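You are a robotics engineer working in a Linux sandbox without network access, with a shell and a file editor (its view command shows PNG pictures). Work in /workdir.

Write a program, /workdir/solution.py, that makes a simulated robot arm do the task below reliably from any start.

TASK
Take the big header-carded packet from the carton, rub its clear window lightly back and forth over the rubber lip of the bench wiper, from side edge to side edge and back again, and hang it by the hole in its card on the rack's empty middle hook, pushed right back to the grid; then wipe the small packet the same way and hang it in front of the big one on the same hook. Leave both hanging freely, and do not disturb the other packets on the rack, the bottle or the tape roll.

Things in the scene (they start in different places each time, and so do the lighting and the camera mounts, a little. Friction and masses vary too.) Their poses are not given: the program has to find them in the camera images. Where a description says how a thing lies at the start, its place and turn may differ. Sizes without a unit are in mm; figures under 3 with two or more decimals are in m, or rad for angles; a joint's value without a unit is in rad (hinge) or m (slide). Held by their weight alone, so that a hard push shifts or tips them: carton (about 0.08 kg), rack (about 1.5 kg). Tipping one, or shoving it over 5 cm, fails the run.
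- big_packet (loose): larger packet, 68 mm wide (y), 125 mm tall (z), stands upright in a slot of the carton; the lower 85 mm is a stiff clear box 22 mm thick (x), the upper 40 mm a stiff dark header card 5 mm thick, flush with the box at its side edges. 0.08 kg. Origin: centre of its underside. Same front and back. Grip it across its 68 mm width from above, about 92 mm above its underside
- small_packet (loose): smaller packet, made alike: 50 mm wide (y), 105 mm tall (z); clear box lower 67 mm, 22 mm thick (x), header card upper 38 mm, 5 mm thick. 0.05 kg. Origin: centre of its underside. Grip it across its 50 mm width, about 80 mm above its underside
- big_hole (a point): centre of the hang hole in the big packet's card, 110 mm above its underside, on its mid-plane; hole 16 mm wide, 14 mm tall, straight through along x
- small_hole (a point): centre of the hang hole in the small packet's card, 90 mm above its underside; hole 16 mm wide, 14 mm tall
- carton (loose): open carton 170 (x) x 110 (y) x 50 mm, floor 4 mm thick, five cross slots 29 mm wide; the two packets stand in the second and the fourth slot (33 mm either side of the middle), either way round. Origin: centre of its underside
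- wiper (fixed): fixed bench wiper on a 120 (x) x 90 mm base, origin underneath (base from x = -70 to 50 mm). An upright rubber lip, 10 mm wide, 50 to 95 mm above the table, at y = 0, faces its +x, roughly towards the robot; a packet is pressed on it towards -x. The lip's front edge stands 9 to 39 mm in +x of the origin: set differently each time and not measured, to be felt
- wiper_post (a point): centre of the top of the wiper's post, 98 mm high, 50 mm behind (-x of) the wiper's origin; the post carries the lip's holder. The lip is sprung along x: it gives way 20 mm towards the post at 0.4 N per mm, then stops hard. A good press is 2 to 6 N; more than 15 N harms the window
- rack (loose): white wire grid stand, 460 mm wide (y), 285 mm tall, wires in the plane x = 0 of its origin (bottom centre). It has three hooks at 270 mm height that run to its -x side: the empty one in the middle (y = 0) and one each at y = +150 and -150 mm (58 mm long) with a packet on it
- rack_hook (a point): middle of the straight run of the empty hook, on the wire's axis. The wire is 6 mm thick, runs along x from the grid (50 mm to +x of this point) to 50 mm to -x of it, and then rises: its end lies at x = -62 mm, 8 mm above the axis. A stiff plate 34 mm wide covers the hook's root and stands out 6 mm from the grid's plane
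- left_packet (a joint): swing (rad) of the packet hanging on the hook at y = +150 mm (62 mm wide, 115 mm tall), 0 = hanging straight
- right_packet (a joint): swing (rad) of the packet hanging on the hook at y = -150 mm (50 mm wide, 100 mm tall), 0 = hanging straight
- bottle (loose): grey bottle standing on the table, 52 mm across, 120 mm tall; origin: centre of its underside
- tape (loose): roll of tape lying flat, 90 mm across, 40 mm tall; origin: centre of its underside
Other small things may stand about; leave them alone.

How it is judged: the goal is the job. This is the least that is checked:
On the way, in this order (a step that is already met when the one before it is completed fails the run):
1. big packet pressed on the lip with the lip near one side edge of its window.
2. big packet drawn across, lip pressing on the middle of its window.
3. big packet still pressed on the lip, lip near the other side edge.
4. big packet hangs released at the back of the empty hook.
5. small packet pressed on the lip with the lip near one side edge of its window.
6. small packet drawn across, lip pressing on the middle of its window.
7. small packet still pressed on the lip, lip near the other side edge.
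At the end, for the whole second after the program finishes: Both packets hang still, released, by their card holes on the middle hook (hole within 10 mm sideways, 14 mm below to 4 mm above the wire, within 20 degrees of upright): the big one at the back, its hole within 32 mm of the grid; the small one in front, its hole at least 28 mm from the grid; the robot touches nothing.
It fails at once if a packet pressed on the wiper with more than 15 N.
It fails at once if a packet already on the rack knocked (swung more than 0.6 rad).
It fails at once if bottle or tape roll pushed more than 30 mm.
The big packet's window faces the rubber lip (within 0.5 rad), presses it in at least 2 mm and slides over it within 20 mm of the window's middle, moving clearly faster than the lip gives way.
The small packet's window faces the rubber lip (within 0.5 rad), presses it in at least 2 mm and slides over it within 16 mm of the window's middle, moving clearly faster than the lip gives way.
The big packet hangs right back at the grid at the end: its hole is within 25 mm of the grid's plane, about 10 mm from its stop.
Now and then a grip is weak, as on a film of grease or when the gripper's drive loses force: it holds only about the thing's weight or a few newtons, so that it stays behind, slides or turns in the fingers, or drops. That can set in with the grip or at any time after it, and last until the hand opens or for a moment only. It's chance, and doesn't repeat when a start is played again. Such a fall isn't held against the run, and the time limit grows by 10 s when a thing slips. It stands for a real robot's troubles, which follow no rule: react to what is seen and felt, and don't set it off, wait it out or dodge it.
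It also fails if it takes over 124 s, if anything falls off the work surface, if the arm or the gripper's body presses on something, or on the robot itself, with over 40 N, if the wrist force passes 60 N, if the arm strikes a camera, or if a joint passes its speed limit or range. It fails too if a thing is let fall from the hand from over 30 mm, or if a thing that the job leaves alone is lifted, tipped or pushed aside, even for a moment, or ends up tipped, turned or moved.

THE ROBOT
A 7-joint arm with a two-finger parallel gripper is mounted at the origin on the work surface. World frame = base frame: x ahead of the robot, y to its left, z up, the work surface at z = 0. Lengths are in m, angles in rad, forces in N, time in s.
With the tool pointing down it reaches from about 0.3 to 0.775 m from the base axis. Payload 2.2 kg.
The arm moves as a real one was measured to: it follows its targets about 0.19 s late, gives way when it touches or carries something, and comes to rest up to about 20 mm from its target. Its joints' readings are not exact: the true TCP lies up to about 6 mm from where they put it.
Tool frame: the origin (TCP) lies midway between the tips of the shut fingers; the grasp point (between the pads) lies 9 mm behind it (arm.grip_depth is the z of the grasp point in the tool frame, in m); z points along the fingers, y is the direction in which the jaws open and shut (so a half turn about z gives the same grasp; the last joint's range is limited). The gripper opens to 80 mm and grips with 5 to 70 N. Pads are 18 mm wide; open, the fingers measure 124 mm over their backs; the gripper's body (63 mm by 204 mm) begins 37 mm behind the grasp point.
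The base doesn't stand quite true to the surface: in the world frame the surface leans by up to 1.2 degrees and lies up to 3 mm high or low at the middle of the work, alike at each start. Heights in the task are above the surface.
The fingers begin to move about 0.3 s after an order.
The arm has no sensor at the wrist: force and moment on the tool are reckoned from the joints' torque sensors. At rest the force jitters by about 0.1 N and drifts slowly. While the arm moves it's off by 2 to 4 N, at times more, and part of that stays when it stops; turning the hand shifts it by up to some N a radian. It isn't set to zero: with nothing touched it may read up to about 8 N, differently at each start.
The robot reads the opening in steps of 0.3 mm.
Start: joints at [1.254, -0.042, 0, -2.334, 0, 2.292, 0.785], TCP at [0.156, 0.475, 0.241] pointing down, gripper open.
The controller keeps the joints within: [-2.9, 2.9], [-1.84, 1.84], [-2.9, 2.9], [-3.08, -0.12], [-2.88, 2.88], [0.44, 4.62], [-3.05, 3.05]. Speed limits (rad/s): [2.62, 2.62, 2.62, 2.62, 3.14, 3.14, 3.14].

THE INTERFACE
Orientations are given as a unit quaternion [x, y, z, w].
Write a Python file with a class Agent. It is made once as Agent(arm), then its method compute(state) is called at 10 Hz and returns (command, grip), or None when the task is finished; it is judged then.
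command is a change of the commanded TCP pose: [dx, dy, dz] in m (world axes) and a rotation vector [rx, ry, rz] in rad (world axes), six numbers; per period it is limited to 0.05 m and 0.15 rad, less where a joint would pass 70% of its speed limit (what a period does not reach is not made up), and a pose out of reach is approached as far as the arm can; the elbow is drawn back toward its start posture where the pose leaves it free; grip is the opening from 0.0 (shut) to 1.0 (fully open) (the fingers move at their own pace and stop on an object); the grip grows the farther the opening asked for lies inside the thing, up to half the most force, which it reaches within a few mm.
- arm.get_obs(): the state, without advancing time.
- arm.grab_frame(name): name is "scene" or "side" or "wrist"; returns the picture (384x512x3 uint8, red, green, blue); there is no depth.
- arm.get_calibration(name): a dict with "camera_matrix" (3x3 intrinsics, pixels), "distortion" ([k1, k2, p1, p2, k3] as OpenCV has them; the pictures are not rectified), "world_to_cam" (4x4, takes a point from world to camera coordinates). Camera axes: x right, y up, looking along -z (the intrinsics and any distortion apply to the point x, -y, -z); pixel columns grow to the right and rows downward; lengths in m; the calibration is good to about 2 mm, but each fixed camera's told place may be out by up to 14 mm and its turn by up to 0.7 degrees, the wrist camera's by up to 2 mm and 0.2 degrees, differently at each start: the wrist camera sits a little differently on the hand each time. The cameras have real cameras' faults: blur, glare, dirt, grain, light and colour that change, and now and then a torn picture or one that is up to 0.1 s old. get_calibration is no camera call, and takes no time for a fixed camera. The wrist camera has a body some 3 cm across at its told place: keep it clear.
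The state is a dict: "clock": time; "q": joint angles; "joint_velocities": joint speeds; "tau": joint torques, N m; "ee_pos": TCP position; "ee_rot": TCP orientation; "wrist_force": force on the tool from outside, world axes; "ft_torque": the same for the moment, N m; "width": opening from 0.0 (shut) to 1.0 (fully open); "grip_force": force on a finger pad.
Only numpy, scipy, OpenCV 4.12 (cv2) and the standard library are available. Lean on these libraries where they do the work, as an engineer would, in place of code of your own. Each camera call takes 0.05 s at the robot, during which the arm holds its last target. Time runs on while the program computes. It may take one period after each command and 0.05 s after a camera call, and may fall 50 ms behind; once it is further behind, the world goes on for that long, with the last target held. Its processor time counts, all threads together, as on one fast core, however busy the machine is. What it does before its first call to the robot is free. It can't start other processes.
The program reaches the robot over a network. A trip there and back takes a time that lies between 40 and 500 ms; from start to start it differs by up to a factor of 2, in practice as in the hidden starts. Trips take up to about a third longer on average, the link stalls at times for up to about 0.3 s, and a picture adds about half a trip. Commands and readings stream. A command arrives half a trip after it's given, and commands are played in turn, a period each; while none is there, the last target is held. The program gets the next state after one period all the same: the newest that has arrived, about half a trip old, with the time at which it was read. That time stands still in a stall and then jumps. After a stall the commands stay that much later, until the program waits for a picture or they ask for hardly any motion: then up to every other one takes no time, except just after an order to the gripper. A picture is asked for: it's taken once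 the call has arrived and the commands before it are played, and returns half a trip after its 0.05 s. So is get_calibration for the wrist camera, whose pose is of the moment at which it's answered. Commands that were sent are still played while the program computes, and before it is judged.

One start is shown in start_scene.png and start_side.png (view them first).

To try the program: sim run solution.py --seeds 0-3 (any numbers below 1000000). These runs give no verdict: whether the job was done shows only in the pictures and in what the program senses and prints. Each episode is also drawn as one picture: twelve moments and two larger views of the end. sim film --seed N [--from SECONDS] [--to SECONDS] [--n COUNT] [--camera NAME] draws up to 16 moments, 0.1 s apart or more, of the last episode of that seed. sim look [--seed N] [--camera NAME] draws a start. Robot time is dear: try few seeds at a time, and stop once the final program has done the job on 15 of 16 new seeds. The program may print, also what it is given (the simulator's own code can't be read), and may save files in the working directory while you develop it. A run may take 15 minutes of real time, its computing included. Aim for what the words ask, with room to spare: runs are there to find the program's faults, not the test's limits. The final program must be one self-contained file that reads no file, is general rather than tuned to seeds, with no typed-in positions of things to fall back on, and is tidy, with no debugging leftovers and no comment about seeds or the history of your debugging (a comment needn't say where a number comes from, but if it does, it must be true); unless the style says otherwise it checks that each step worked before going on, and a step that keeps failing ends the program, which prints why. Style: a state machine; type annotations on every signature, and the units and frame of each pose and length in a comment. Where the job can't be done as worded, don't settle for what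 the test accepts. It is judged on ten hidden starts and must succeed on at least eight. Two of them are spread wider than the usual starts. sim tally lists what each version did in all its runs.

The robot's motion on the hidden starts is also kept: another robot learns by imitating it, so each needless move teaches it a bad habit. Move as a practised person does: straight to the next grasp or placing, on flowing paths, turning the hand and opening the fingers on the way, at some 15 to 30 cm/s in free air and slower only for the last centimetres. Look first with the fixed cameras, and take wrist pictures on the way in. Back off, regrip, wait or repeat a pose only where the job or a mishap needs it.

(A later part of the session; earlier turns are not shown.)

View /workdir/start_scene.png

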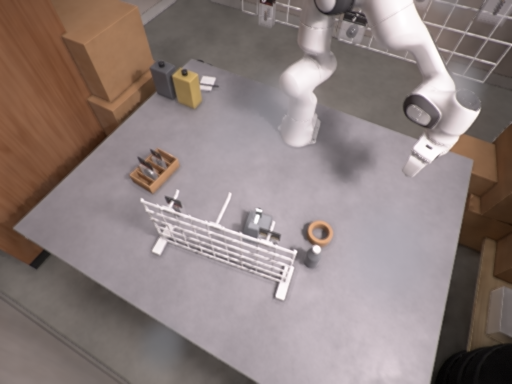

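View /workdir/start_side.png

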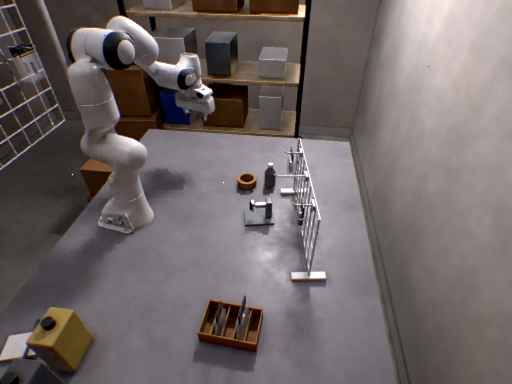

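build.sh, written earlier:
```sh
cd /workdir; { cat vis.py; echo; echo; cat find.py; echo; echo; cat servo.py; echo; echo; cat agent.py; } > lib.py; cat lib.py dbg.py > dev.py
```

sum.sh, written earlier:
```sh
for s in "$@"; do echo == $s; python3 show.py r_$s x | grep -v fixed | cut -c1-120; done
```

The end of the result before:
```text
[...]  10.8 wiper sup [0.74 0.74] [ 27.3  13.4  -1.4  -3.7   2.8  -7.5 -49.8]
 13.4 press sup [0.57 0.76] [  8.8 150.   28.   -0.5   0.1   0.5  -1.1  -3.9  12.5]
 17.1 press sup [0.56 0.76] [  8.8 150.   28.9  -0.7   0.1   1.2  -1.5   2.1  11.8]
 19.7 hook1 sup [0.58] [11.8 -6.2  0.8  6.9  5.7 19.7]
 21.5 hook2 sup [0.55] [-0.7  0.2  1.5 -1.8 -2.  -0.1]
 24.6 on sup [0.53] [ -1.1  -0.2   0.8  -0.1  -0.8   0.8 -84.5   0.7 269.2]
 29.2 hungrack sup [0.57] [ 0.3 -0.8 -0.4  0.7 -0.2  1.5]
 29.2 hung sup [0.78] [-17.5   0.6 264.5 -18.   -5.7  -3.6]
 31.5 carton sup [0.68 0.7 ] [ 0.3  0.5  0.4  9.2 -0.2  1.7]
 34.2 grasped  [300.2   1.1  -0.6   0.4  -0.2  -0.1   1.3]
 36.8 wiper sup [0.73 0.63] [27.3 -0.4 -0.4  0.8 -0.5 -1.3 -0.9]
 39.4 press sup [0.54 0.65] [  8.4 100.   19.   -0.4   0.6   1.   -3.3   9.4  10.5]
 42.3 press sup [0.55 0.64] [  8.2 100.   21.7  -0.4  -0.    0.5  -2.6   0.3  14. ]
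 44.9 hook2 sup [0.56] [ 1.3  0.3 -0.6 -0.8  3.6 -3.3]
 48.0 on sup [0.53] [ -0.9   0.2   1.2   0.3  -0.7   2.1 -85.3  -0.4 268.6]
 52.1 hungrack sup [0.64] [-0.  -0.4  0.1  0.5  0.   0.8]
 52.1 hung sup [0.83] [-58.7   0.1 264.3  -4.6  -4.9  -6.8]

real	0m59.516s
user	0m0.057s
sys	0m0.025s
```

```bash
cd /workdir && cat build.sh && cat agent.py && cat dbg.py
```

```bash
cd /workdir && cat vis.py servo.py
```

```bash
cd /workdir && cat find.py; cat sum.sh ren.py; sim tally
```

```text
cd /workdir; { cat vis.py; echo; echo; cat find.py; echo; echo; cat servo.py; echo; echo; cat agent.py; } > lib.py; cat lib.py dbg.py > dev.py
# ---------------------------------------------------------------- keeping clear

FAST, NEAR, SLOW = 0.27, 0.12, 0.03  # m/s

# Balls (x, y, z, radius; mm in the hand's frame) that enclose the camera, the fingers, the gripper's body and the wrist.
BODY = MM * np.array([(74, 0, 82, 20)] + [(0, y, z, 16) for y in (-48, 48) for z in (5, 30)]
                     + [(0, y, z, 29) for y in range(-76, 77, 19) for z in (60, 85)]
                     + [(0, y, 130, 28) for y in (-70, 70)] + [(0, 0, z, 45) for z in range(130, 320, 15)])
# Points (mm in the rack's frame) on what faces the robot: the hooks, the packets on them and the grid.
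FRONT = MM * np.array([(-115, 0, 279), (-103, 0, 268)] + [(-73, y, 277) for y in (-150, 150)] + [(-60, y, 12) for y in (-230, 230)]
                      + [(-45, y + dy, z) for y in (-150, 0, 150) for dy in (-32, 0, 32) for z in range(160, 290, 25)]
                      + [(-4, y, z) for y in range(-232, 233, 29) for z in range(8, 290, 28)])


def lean(angle: float) -> Array:
    """Turns a frame so that its z axis leans back towards the robot by angle (rad)."""
    return pose(rotvec=(0, -angle, 0))


def facing_out(place: Array) -> Array:
    """A standing packet's world pose, turned half round if need be so that its x axis points away from the robot."""
    return place if place[:2, 0] @ place[:2, 3] > 0 else place @ pose(rotvec=(0, 0, np.pi))


def intrusion(hand: Array, rack: Array, margin: float, balls: Array = BODY) -> float:
    """How far (m) the hand must back away from the rack to be margin m clear of it; both poses are the world's."""
    offsets = apply(inv(rack) @ hand, balls[:, :3])[:, None] - FRONT
    room = (balls[:, 3:] + margin) ** 2 - offsets[..., 1] ** 2 - offsets[..., 2] ** 2
    return float(np.max(offsets[..., 0][room > 0] + np.sqrt(room[room > 0]), initial=0.0))


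def cramp(hand: Array) -> float:
    """How much (m) nearer the shoulder this world pose of the hand brings the wrist than the elbow can fold."""
    wrist = apply(hand, (0, 0, 0.21))
    wrist -= 0.088 * unit(np.cross(hand[:3, 2], np.cross(wrist * (1, 1, 0), hand[:3, 2])))
    return max(0.0, np.sqrt(max(0.225 ** 2 - (wrist[2] - 0.333) ** 2, 0)) - np.hypot(*wrist[:2]))


def eased(hand: Array, rack: Array, margin: float, balls: Array = BODY) -> Array:
    """The nearby world pose of the hand that the arm reaches and that is clear of the rack."""
    hand = pose(cramp(hand) * unit(hand[:3, 3] * (1, 1, 0))) @ hand
    return pose(-intrusion(hand, rack, margin, balls) * rack[:3, 0]) @ hand


def route(start: Array, end: Array, rack: Array, margin: float, balls: Array, depth: int = 3) -> list[Array]:
    """World poses of the hand, end included, that lead from start past the rack and the robot's own base."""
    change = gap(start, end)
    length = np.linalg.norm(change[:3])
    if depth == 0 or length < 0.04:
        return [end]
    worst, via = 0.006, None
    for share in np.linspace(0, 1, 2 + int(length / 0.025))[1:-1]:
        straight = moved(start, share * change)
        clear = eased(straight, rack, min(margin, 0.006 + 0.4 * length * min(share, 1 - share)), balls)
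        detour = np.linalg.norm(clear[:3, 3] - straight[:3, 3])
        if detour > worst:
            worst, via = detour, clear
    if via is None:
        return [end]
    return route(start, via, rack, margin, balls, depth - 1) + route(via, end, rack, margin, balls, depth - 1)


# ---------------------------------------------------------------- the job

LEAN = 0.18         # rad that the hand leans back from a packet: keeps the wrist off the hooks and the grid in view
PRESS = 0.009       # m that the lip is pushed in, which takes 3.6 N
LIP_SPRING = 400.0  # N/m
SEEN = 0.33         # least share of an outline that must lie on edges for a thing to count as seen
OPENING = 0.08      # m, the gripper's widest
FIRM = 18.0         # N on a pad; less is a weak grip


class Step(Enum):
    SURVEY = "look with the fixed cameras"
    LOCATE = "find the packet in the carton"
    GRASP = "grasp the packet"
    FIND_WIPER = "find the wiper"
    PRESS = "press the packet on the lip"
    RUB = "rub the packet over the lip"
    FIND_HOOK = "find the hook"
    THREAD = "thread the packet on the hook"
    RELEASE = "leave the packet hanging"
    INSPECT = "see the packet hang"
    SET_DOWN = "set the packet down for a new grip"
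    SEEK = "find the loose packet"
    PICK_UP = "pick up the fallen packet"
    DONE = "finish"


class Mishap(Exception):
    """Breaks off a step and names the one that deals with what went wrong."""

    def __init__(self, remedy: Step, why: str) -> None:
        super().__init__(why)
        self.remedy = remedy


Moves = Generator[Array, None, None]  # yields the hand's next world pose once a period
Phase = Generator[Array, None, Step]  # the same, and returns the step that follows


class Agent:
    """A state machine: each Step is the method of its name."""
    TRIES = 4  # mishaps in one step, with one packet, that end the program

    def __init__(self, arm: Any) -> None:
        self.arm = arm
        self.servo: Optional[Servo] = None
        self.lens: Optional[Lens] = None      # of the wrist camera
        self.mount = np.eye(4)                # the wrist camera in the hand's frame
        self.layout: Optional[Layout] = None
        self.rack = self.carton = self.wiper = np.eye(4)  # world poses
        self.rack_known = False               # whether the wrist camera has seen the rack
        self.lip = 0.009                      # m from the wiper's origin to the free lip's front edge
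        self.depth = PRESS                    # m that the window is moved in beyond the free lip's front edge
        self.side = 1.0                       # sign of the packet's offset along the wiper's y at the start of the rub
        self.tilt = 0.0                       # rad that the packet leans back while it is rubbed
        self.todo = [BIG, SMALL]
        self.place = np.eye(4)                # the packet's world pose when it was last out of the hand
        self.waiting: Optional[Array] = None  # the world pose of the next packet in the carton
        self.held: Optional[Array] = None     # the packet's pose in the hand's frame
        self.last_firm = 0.0                  # s on the robot's clock when the grip last felt firm
        self.wiped = self.hooked = False
        self.grip = 1.0                       # opening asked for, 0 to 1
        self.push = np.zeros(3)               # N, world axes, expected on the packet from what it touches
        self.step = Step.SURVEY
        self.mishaps: Counter = Counter()
        self.machine = self.run()

    def compute(self, state: dict) -> Optional[tuple[Array, float]]:
        if self.servo is None:
            self.servo = Servo(state, self.arm.grip_depth)
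        self.servo.read(state)
        goal = next(self.machine, None)
        if goal is None:
            return None
        weight = 0.0 if self.held is None else 9.81 * self.packet.mass
        return self.servo.command(goal, self.push - (0, 0, weight)), self.grip

    def run(self) -> Moves:
        while self.step is not Step.DONE:
            try:
                self.step = yield from getattr(self, self.step.name.lower())()
            except Mishap as mishap:
                self.mishaps[self.step] += 1
                self.push = np.zeros(3)
                print(f"{self.servo.state['clock']:.1f} s, {self.packet.name} packet, {self.step.value}: {mishap}")
                if self.mishaps[self.step] >= self.TRIES:
                    print(f"Giving up: failed {self.TRIES} times to {self.step.value}.")
                    return
                self.step = mishap.remedy
        print("Stopped." if self.todo else "Both packets are wiped and hang on the middle hook.")

    def note(self, *a): pass  #DBG

    # ------------------------------------------------------------ planning

    @property
    def packet(self) -> Packet:
        return self.todo[0]

    @property
    def margin(self) -> float:
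        """Room (m) to leave the rack."""
        return 0.015 if self.rack_known else 0.025

    def balls(self) -> Array:
        """BODY and the packet in the hand."""
        if self.held is None:
            return BODY
        side = self.packet.width / 2 - 0.01
        centres = [(0, y, z) for y in (-side, 0, side) for z in np.linspace(0.01, self.packet.height - 0.01, 6)]
        return np.vstack([BODY, np.c_[apply(self.held, centres), np.full(len(centres), 0.015)]])

    def clear(self, hand: Array) -> Array:
        return eased(hand, self.rack, self.margin, self.balls())

    def way(self, end: Array, legs: Sequence[Leg] = ()) -> list[Leg]:
        """The legs given, followed by fast ones through free air to a world pose of the hand."""
        start = legs[-1][0] if legs else self.servo.goal
        return [*legs, *((via, FAST) for via in route(start, end, self.rack, self.margin, self.balls()))]

    def swing(self, end: Array) -> list[Leg]:
        """As way, for the empty hand; a wide swing keeps to an arc, since one close to the base winds the arm up."""
        start = self.servo.goal
        first, last = (np.arctan2(hand[1, 3], hand[0, 3]) for hand in (start, end))
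        if abs(last - first) < 1.1:
            return self.way(end)
        for height in (0.23, 0.33):
            vias = [moved(start, share * gap(start, end)) for share in (0.3, 0.5, 0.7)]
            for via, bearing in zip(vias, first + (last - first) * np.array([0.3, 0.5, 0.7])):
                via[:3, 3] = 0.43 * np.cos(bearing), 0.43 * np.sin(bearing), height
            if not any(intrusion(via, self.rack, self.margin) for via in vias):
                break
        legs: list[Leg] = []
        for via in vias + [end]:
            legs = self.way(self.clear(via), legs)
        return legs

    def take_off(self) -> list[Leg]:
        """Legs that take the packet off the lip, or out of the carton and above the things on the table."""
        start = self.servo.goal
        if np.linalg.norm((start - self.wiping(PRESS, 0, self.held, self.tilt))[:3, 3]) < 0.045:
            return [(pose(0.01 * self.wiper[:3, 2] - 0.024 * self.wiper[:3, 0]) @ start, NEAR)]
        height = (start @ self.held)[2, 3]
        if height > 0.06:
            return []
        return self.way(self.clear(shift(z=0.135 - height) @ start), [(shift(z=0.06 - height) @ start, 0.15)])

    def wiping(self, depth: float, y: float, held: Array, tilt: float) -> Array:
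        """The hand's world pose with the window depth m beyond the free lip's edge and its middle y m beside it."""
        lip_foot = self.wiper @ shift(depth - self.lip, y, 0.055)
        below_middle = 0.0175 - min(0.008, 0.1 * tilt)  # m; a leaning window rests on the lip's foot
        return lip_foot @ lean(tilt) @ shift(-0.011, 0, below_middle - self.packet.window / 2) @ inv(held)

    def at_lip(self, depth: float, side: float) -> Array:
        """The hand's world pose with the lip near one side edge of the window (side is 1 or -1)."""
        return self.wiping(depth, side * (self.packet.width / 2 - 0.005), self.held, self.tilt)

    def crowding(self, held: Array, tilt: float) -> float:
        """How far (m) rubbing the packet, held so and tilted so, would bring the hand too near the rack."""
        return max(intrusion(self.wiping(PRESS, y, held, tilt), self.rack, 0.018) for y in spread(0.03, 0.015))

    def hanging(self, x: float, z: float) -> Array:
        """The hand's world pose with the packet upright and its hole at (x, 0, z) m in the rack's frame."""
        return self.rack @ shift(x, 0, z - self.packet.hole) @ inv(self.held)

    def table(self, x: float, y: float) -> Array:
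        """The world point (m) of the table at x and y, on a plane through the things that stand on it."""
        feet = np.array([place[:3, 3] for place in (self.carton, self.wiper, self.rack)])
        slope = np.linalg.lstsq(np.vstack([feet[:, :2] - feet[:, :2].mean(0), 0.15 * np.eye(2)]),
                                np.r_[feet[:, 2] - feet[:, 2].mean(), 0, 0], rcond=None)[0]
        return np.array([x, y, feet[:, 2].mean() + slope @ ((x, y) - feet[:, :2].mean(0))])

    def squeeze(self, hand: Array, balls: Array) -> float:
        """How deep (m) the hand, at this world pose, would reach into the room left round the rack and the other things."""
        things = [(self.wiper @ shift(0.01), 0.075, 0.01), (self.wiper @ shift(-0.01), 0.03, 0.1), (self.wiper @ shift(0.045), 0.03, 0.1),
                  (self.layout.tape, 0.055, 0.04), (self.layout.bottle, 0.04, 0.12)]  # world pose, radius, height
        things += [(self.carton @ shift(x), 0.075, 0.05) for x in (-0.035, 0.035)]
        things += [] if self.waiting is None else [(self.waiting, 0.03, 0.11)]
        centres = apply(hand, balls[:, :3])
        depth = intrusion(hand, self.rack, self.margin, balls)
        for place, radius, height in things:
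            inside = np.minimum(radius - np.linalg.norm(centres[:, :2] - place[:2, 3], axis=1), height - centres[:, 2])
            depth = max(depth, np.max(inside + balls[:, 3] + 0.008))
        return depth

    def slanted(self) -> bool:
        """Whether the packet is held as it was picked up from lying."""
        return self.held[2, 2] < 0.7

    def free_spot(self) -> Array:
        """A world pose on the table, near by, at which the held packet can be stood and then grasped anew."""
        here, balls = self.servo.goal, self.balls()
        yaws = spread(np.pi, np.pi / 6)[1:] if self.slanted() else [yaw_of(here)]
        spots = [pose(self.table(x, y), (0, 0, yaw)) for x in np.arange(0.36, 0.57, 0.04) for y in spread(0.32, 0.04) for yaw in yaws]
        spots.sort(key=lambda spot: np.linalg.norm(gap(here, spot @ inv(self.held)) * (1, 1, 1, 0.1, 0.1, 0.1))
                   + 2 * max(0.0, 0.43 - np.linalg.norm(spot[:2, 3])))
        rehearsals, least = 0, min(0.08, self.servo.leeway([(shift(z=0.002) @ here, NEAR)]) - 0.03)
        for spot in spots:
            hand, regrasp = spot @ inv(self.held), facing_out(spot) @ shift(z=self.packet.grasp) @ lean(0.1)
            if rehearsals < 25 and cramp(hand) + cramp(regrasp) + self.squeeze(hand, balls) + self.squeeze(regrasp, BODY) == 0:
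                rehearsals += 1
                if self.servo.leeway(self.carry_to(spot) + [(hand, NEAR)]) > least:
                    return spot
        raise Mishap(Step.DONE, "there is no free place for it")

    def carry_to(self, spot: Array) -> list[Leg]:
        """Legs that bring the packet upright to a little above a world pose on the table."""
        here, low = self.servo.goal, shift(z=0.025) @ spot @ inv(self.held)
        straight = [moved(here, share * gap(here, low)) for share in (0.3, 0.5, 0.7)]
        if here[2, 3] > 0.08 and not any(self.squeeze(hand, self.balls()) for hand in straight):
< truncated lines 274-394 >
....pose
        self.layout = find_layout(views)
        yield self.servo.goal
        if self.layout is None:
            raise Mishap(Step.SURVEY, "the rack, the carton or the wiper is not to be seen")
        self.rack, self.carton, self.wiper = self.layout.rack, self.layout.carton, self.layout.wipers.pop(0)
        for v in views: self.note('fixed', v, [(RACK, self.rack), (CARTON, self.carton), (WIPER, self.wiper), (TAPE, self.layout.tape), (BOTTLE, self.layout.bottle)], None, None)  #DBG
        return Step.LOCATE

    def locate(self) -> Phase:
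        back = 0.05 + 0.025 * self.mishaps[Step.LOCATE]  # m; another viewpoint gets round glare
        yield from self.arrive(*self.swing(self.clear(level(self.carton) @ shift(-back, 0, 0.19) @ lean(LEAN))))
        view = self.look()
        carton, places, seen = find_in_carton(view, self.carton, self.todo)
        self.note('carton', view, [(CARTON, carton)] + [(k.card, t) for k, t in zip(self.todo, places)], seen, gap(self.carton, carton))  #DBG
        if seen[0] < SEEN:
            raise Mishap(Step.LOCATE, "the carton is not to be seen")
        self.carton, self.place, self.waiting = carton, places[0], places[1] if len(places) > 1 else None
        if seen[1] < SEEN + 0.07:
            raise Mishap(Step.LOCATE if self.mishaps[Step.LOCATE] < 2 else Step.SEEK, "the packet is not to be seen")
        return Step.GRASP

    def grasp(self) -> Phase:
        packet = self.packet

        def awkwardness(angle: float) -> float:
            hand = shift(z=packet.grasp) @ lean(angle)
            return (intrusion(self.place @ hand, self.rack, self.margin) + self.crowding(inv(hand), 0.0)
                    + cramp(self.place @ hand) + cramp(self.wiping(-0.03, 0, inv(hand), 0.0)) + 0.01 * abs(angle - LEAN))

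        angle = LEAN if self.hooked else min(LEAN + spread(0.12, 0.04)[1:], key=awkwardness)
        grasp = self.place @ shift(z=packet.grasp) @ lean(angle)
        above = pose(self.place[:3, 2] * (packet.height - packet.grasp + 0.028)) @ grasp
        legs = [(above, NEAR), (pose(self.place[:3, 2] * 0.015) @ grasp, 0.08), (grasp, 0.05)]
        yield from self.take_hold(legs, Step.INSPECT if self.hooked else Step.SEEK)
        return Step.RELEASE if self.hooked else Step.FIND_HOOK if self.wiped else Step.FIND_WIPER

    def find_wiper(self) -> Phase:
        spot = self.clear(level(self.wiper) @ shift(-0.095, 0, 0.14) @ inv(self.held))
        yield from self.arrive(*self.way(spot, self.take_off()))
        view = self.look_with_packet()
        wiper, lip, result = find_wiper(view, self.wiper)
        self.note('wiper', view, [(WIPER, wiper), (LIP, wiper @ shift(-lip))], result.support, np.r_[lip, gap(self.wiper, wiper)])  #DBG
        if result.support.min() < SEEN or not 0.005 < lip < 0.043:
            if result.support[0] > SEEN:
                self.wiper = wiper
            elif self.layout.wipers:
                self.layout.wipers.append(self.wiper)
                self.wiper = self.layout.wipers.pop(0)
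            raise Mishap(Step.FIND_WIPER, "the wiper is not to be seen")
        self.wiper, self.lip, self.depth = wiper, lip, PRESS
        self.layout.wipers.clear()
        self.tilt = min(np.arange(0, 0.31, 0.05), key=lambda tilt: self.crowding(self.held, tilt) + 0.03 * tilt)
        self.side = -np.copysign(1.0, (inv(self.rack) @ self.wiper)[1, 3])
        return Step.PRESS

    def press(self) -> Phase:
        legs = self.way(shift(z=0.02) @ self.at_lip(-0.028, self.side))
        legs += [(self.at_lip(-0.01, self.side), NEAR), (self.at_lip(0.0, self.side), SLOW)]
        if not (yield from self.go(*legs, blend=4, guard=9.0)):
            raise Mishap(Step.FIND_WIPER, "the packet met something short of the lip")
        for _ in range(3):
            self.push = -LIP_SPRING * PRESS * self.wiper[:3, 0]
            yield from self.arrive((self.at_lip(self.depth, self.side), SLOW), blend=2)
            pressed = self.measure_press()
            if abs(pressed - PRESS) < 0.003:
                return Step.RUB
            self.depth += np.clip(PRESS - pressed, -0.006, 0.004)
        raise Mishap(Step.FIND_WIPER, f"the lip is pushed in by {pressed / MM:.0f} mm")

    def rub(self) -> Phase:
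        for side in (-self.side, self.side):
            self.push = -LIP_SPRING * PRESS * self.wiper[:3, :3] @ (1, 0.5 * side, 0)  # with the lip's drag
            yield from self.arrive((self.at_lip(self.depth, side), 0.05), tolerance=0.005, blend=3, hold=2)
        pressed = self.measure_press()
        if pressed < 0.004:
            raise Mishap(Step.FIND_WIPER, f"the lip is pushed in by only {pressed / MM:.0f} mm")
        self.push, self.wiped = np.zeros(3), True
        return Step.FIND_HOOK

    def find_hook(self) -> Phase:
        """First from a safe distance if the rack's pose is still rough, then from just before the hook's tip."""
        if self.rack_known:
            legs = self.take_off()
            if distance(self.servo.goal, self.hanging(-0.137, 0.277)) > 0.035 or self.servo.goal[2, 3] < 0.24:
                legs = self.way(self.hanging(-0.165, 0.277), legs)
            yield from self.arrive(*legs, (self.hanging(-0.137, 0.277), 0.08), hold=4)
        else:
            yield from self.arrive(*self.way(self.hanging(-0.16, 0.29), self.take_off()))
        view = self.look_with_packet()
        rack, seen = (fit_rack if self.rack_known else find_rack)(view, self.rack)
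        self.note('hook2' if self.rack_known else 'hook1', view, [(HOOK, rack), (GRID, rack)], seen, gap(self.rack@KNEE, rack@KNEE))  #DBG
        if seen < SEEN or np.linalg.norm(rack[:2, 2]) > 0.04:
            self.rack_known = False
            raise Mishap(Step.FIND_HOOK, "the hook is not to be seen")
        near, self.rack, self.rack_known = self.rack_known, rack, True
        return Step.THREAD if near else Step.FIND_HOOK

    def thread(self) -> Phase:
        """The hole follows the wire: over its raised tip, down its slope and on to the straight run."""
        bend = [(self.hanging(x, z), 0.025) for x, z in ((-0.128, 0.277), (-0.112, 0.277), (-0.098, 0.271), (-0.086, 0.2705))]
        if (yield from self.go(*bend, hold=3, blend=3, guard=6.0)):
            view = self.look_with_packet()
            rack, seen = fit_rack(view, self.rack, edge_on=True)
            hole = apply(inv(rack) @ view.camera @ inv(self.mount) @ self.held, (0, 0, self.packet.hole))
            self.note('on', view, [(HOOK, rack), (FRAME, rack)], seen, np.r_[gap(self.rack@KNEE, rack@KNEE), hole])  #DBG
            if seen > 0.25 and np.all(abs(hole - (-0.086, 0, 0.27)) < 0.0065):
                self.rack, self.hooked = rack, True
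                return Step.RELEASE
        back = [leg for leg in bend[::-1] if (inv(self.servo.goal) @ leg[0])[0, 3] < 0]
        yield from self.go(*back, (self.hanging(-0.16, 0.277), 0.06), blend=3, guard=np.inf)
        self.rack_known = False
        raise Mishap(Step.FIND_HOOK, "the hook is not through the hole")

    def release(self) -> Phase:
        berth = self.packet.berth
        legs = [(self.hanging(-berth - 0.01, 0.2705), 0.06), (self.hanging(-berth, 0.267), 0.02)]
        if (yield from self.go(*legs, hold=2, blend=3, guard=6.0)):
            yield from self.arrive(tolerance=0.002, hold=0)
        self.place = self.servo.hand @ self.held
        yield from self.let_go()
        yield from self.arrive((self.servo.goal @ shift(z=0.055), NEAR), (self.over_hook(), NEAR))
        return Step.INSPECT

    def over_hook(self) -> Array:
        """The hand's world pose from which the camera looks down on the hung packet."""
        return self.rack @ shift(-self.packet.berth - 0.085, 0, 0.325) @ lean(LEAN)

    def inspect(self) -> Phase:
        if distance(self.servo.goal, self.over_hook()) > 0.005:
            yield from self.arrive((self.over_hook(), NEAR))
        view = self.look()
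        rack, rack_seen = fit_rack(view, self.rack, edge_on=True)
        self.note('hungrack', view, [(HOOK, rack), (FRAME, rack)], rack_seen, gap(self.rack@KNEE, rack@KNEE))  #DBG
        self.rack = rack if rack_seen > SEEN else self.rack
        place, seen = find_hanging(view, self.rack, self.packet)
        x, y, z = apply(inv(self.rack) @ place, (0, 0, self.packet.hole))
        self.note('hung', view, [(HOOK, self.rack), (self.packet.card, place)], seen, np.r_[x, y, z, turn_of(inv(self.rack) @ place)])  #DBG
        if seen < SEEN or abs(y) > 0.008 or abs(z - 0.266) > 0.008:
            yield self.servo.goal
            self.hooked = not self.mishaps[Step.INSPECT]
            raise Mishap(Step.INSPECT if self.hooked else Step.SEEK, "it is not to be seen on the hook")
        if x < -self.packet.berth - (0.006 if self.packet is BIG else 0.03):
            self.place = place
            raise Mishap(Step.GRASP, f"it hangs {-x / MM:.0f} mm from the grid")
        self.todo.pop(0)
        self.wiped, self.hooked, self.waiting, self.mishaps = False, False, None, Counter()
        return Step.LOCATE if self.todo else Step.DONE

    def set_down(self) -> Phase:
        """Stands the packet where it was just lifted from, or else on a free part of the table, and lets go."""
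        here = self.servo.hand @ self.held
        if distance(here, self.place) < 0.01 and here[2, 3] < 0.05 and self.place[2, 2] > 0.95:
            spot = self.place
            self.servo.give_way()
        else:
            legs = [] if self.slanted() else self.take_off()[:1]
            yield from self.arrive(*legs, hold=1)
            if not self.slanted():
                self.look_with_packet()
            spot = self.free_spot()
            yield from self.arrive(*self.carry_to(spot))
            if not self.slanted():
                self.look_with_packet()
            yield from self.go((shift(z=0.01) @ spot @ inv(self.held), 0.06), blend=3, guard=5.0)
        yield from self.go((shift(z=-0.002) @ spot @ inv(self.held), 0.04), hold=3, blend=3, guard=5.0)
        self.place = spot
        yield from self.let_go()
        yield from self.go((self.servo.goal @ shift(z=0.06), NEAR))
        return Step.SEEK

    def seek(self) -> Phase:
        """Looks down where the packet was last known to be, and again from straight above if it was seen from aside."""
        packet = self.packet
        x, y = self.place[:2, 3] + ((0, 0), (-0.08, 0), (0, 0.17), (0, -0.17))[self.mishaps[Step.SEEK]]
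        for _ in range(2):
            centre = pose(self.table(x, y), (0, 0, np.arctan2(y, x) / 2))
            spot = self.clear(centre @ shift(-0.05, 0, 0.2) @ lean(LEAN))
            rise = self.clear(shift(z=max(0.0, 0.17 - self.servo.goal[2, 3])) @ self.servo.goal)
            yield from self.arrive(*self.way(spot, self.way(rise)))
            view = self.look()
            by_carton = distance(centre, self.carton) < 0.12
            if by_carton:
                carton, places, seen = find_in_carton(view, self.carton, self.todo)
                self.note('carton', view, [(CARTON, carton)] + [(k.card, t) for k, t in zip(self.todo, places)], seen, gap(self.carton, carton))  #DBG
                self.carton = carton if seen[0] > SEEN else self.carton
                if seen.min() > SEEN + 0.1:
                    self.place = places[0]
                    return Step.GRASP
            for side in (-1, 1):
                view.cover((-14, 14, side * 33, side * 70, -11, 50), self.servo.hand)  # the fingers
            if self.waiting is not None:
                view.cover((-5, 5, -27, 27, 65, 107), self.waiting)
            place, seen = max(find_lying(view, packet, centre[2, 3], by_carton), find_standing(view, packet, centre[:3, 3], 0.14),
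                              key=lambda found: found[1])
            self.note('loose', view, [(packet.shape, place)], seen, np.r_[place[:3, 3], place[:3, 2], centre[:3, 3]])  #DBG
            if seen < SEEN:
                raise Mishap(Step.SEEK, "it is not to be seen")
            x, y = apply(place, (0, 0, packet.window))[:2]
            if distance(shift(x, y), centre) < 0.06:
                break
        self.place = facing_out(place) if place[2, 2] > 0.9 else place
        return Step.GRASP if place[2, 2] > 0.9 else Step.PICK_UP

    def pick_up(self) -> Phase:
        """Grips a lying packet at the top of its box, the hand slanting over its card, so that it can be stood up."""
        packet, start = self.packet, self.servo.goal
        face_up = self.place if self.place[2, 0] > 0 else self.place @ pose(rotvec=(0, 0, np.pi))
        slope = np.arccos(face_up[2, 2])  # rad from upright
        plans = []
        for half_turns, slant in ((0, 0.7), (0, 0.55), (1, 0.45), (1, 0.3)):  # rad; slanting more, the camera would meet the table
            place = face_up @ pose(rotvec=(0, 0, np.pi * half_turns))
            grasp = face_up @ shift(0.003, 0, packet.window - 0.007) @ lean(min(slant - slope, 0.0)) @ inv(face_up) @ place
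            above = grasp @ shift(z=0.04)
            legs = self.way(above, self.way(self.clear(shift(z=0.07) @ above)))
            turn = np.linalg.norm(gap(start, grasp)[3:])
            cost = self.squeeze(grasp, BODY) + cramp(grasp) + 0.3 * max(0.0, 0.2 - self.servo.leeway(legs + [(grasp, NEAR)]))
            plans.append((cost + 0.01 * (turn / 2 - slant), legs, grasp, place))
        _, legs, grasp, self.place = min(plans, key=lambda plan: plan[0])
        yield from self.arrive(*legs, hold=0)
        yield from self.take_hold([(grasp, 0.05)], Step.SEEK)
        yield from self.go((shift(z=0.04) @ self.servo.goal, NEAR))
        return Step.SET_DOWN


import pickle as _pk, time as _tm, traceback as _tb
np.set_printoptions(precision=4, suppress=True, linewidth=200)
_Base = Agent
class Agent(_Base):
    def __init__(s, arm):
        s.notes = []; s.log = []; super().__init__(arm)
    def note(s, tag, view, parts, r, extra):
        s.notes.append(dict(tag=tag, t=s.servo.state['clock'], st=s.servo.state, hand=s.servo.hand, held=s.held, n=len(s.todo), extra=extra,
            view=None if view is None else (view.picture, view.camera, [(b.__dict__, t) for b, t in view.blinds]),
            parts=None if parts is None else [(k.__dict__, t) for k, t in parts], fit=None if r is None else dict(support=np.atleast_1d(r))))
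    def compute(s, st):
        if not s.log: s.cal = {n: s.arm.get_calibration(n) for n in ('scene', 'side')}
        try: out = super().compute(st)
        except Exception: _tb.print_exc(file=__import__('sys').stdout); out = None
        if out is None:
            f = f'/workdir/data/tmp_{_tm.time()}_{np.random.default_rng().integers(1e9)}.pkl'
            _pk.dump(dict(notes=s.notes, log=s.log, cal=s.cal, lens=s.lens.__dict__, mount=s.mount), open(f, 'wb')); print('FILE', f)
        else: s.log.append(dict(st=s.servo.state, goal=s.servo.goal, sent=s.servo.sent, hand=s.servo.hand, err=s.servo.error(), trim=s.servo.trim, step=s.step.name, qs=s.servo.q, grip=s.grip))
        return out
```

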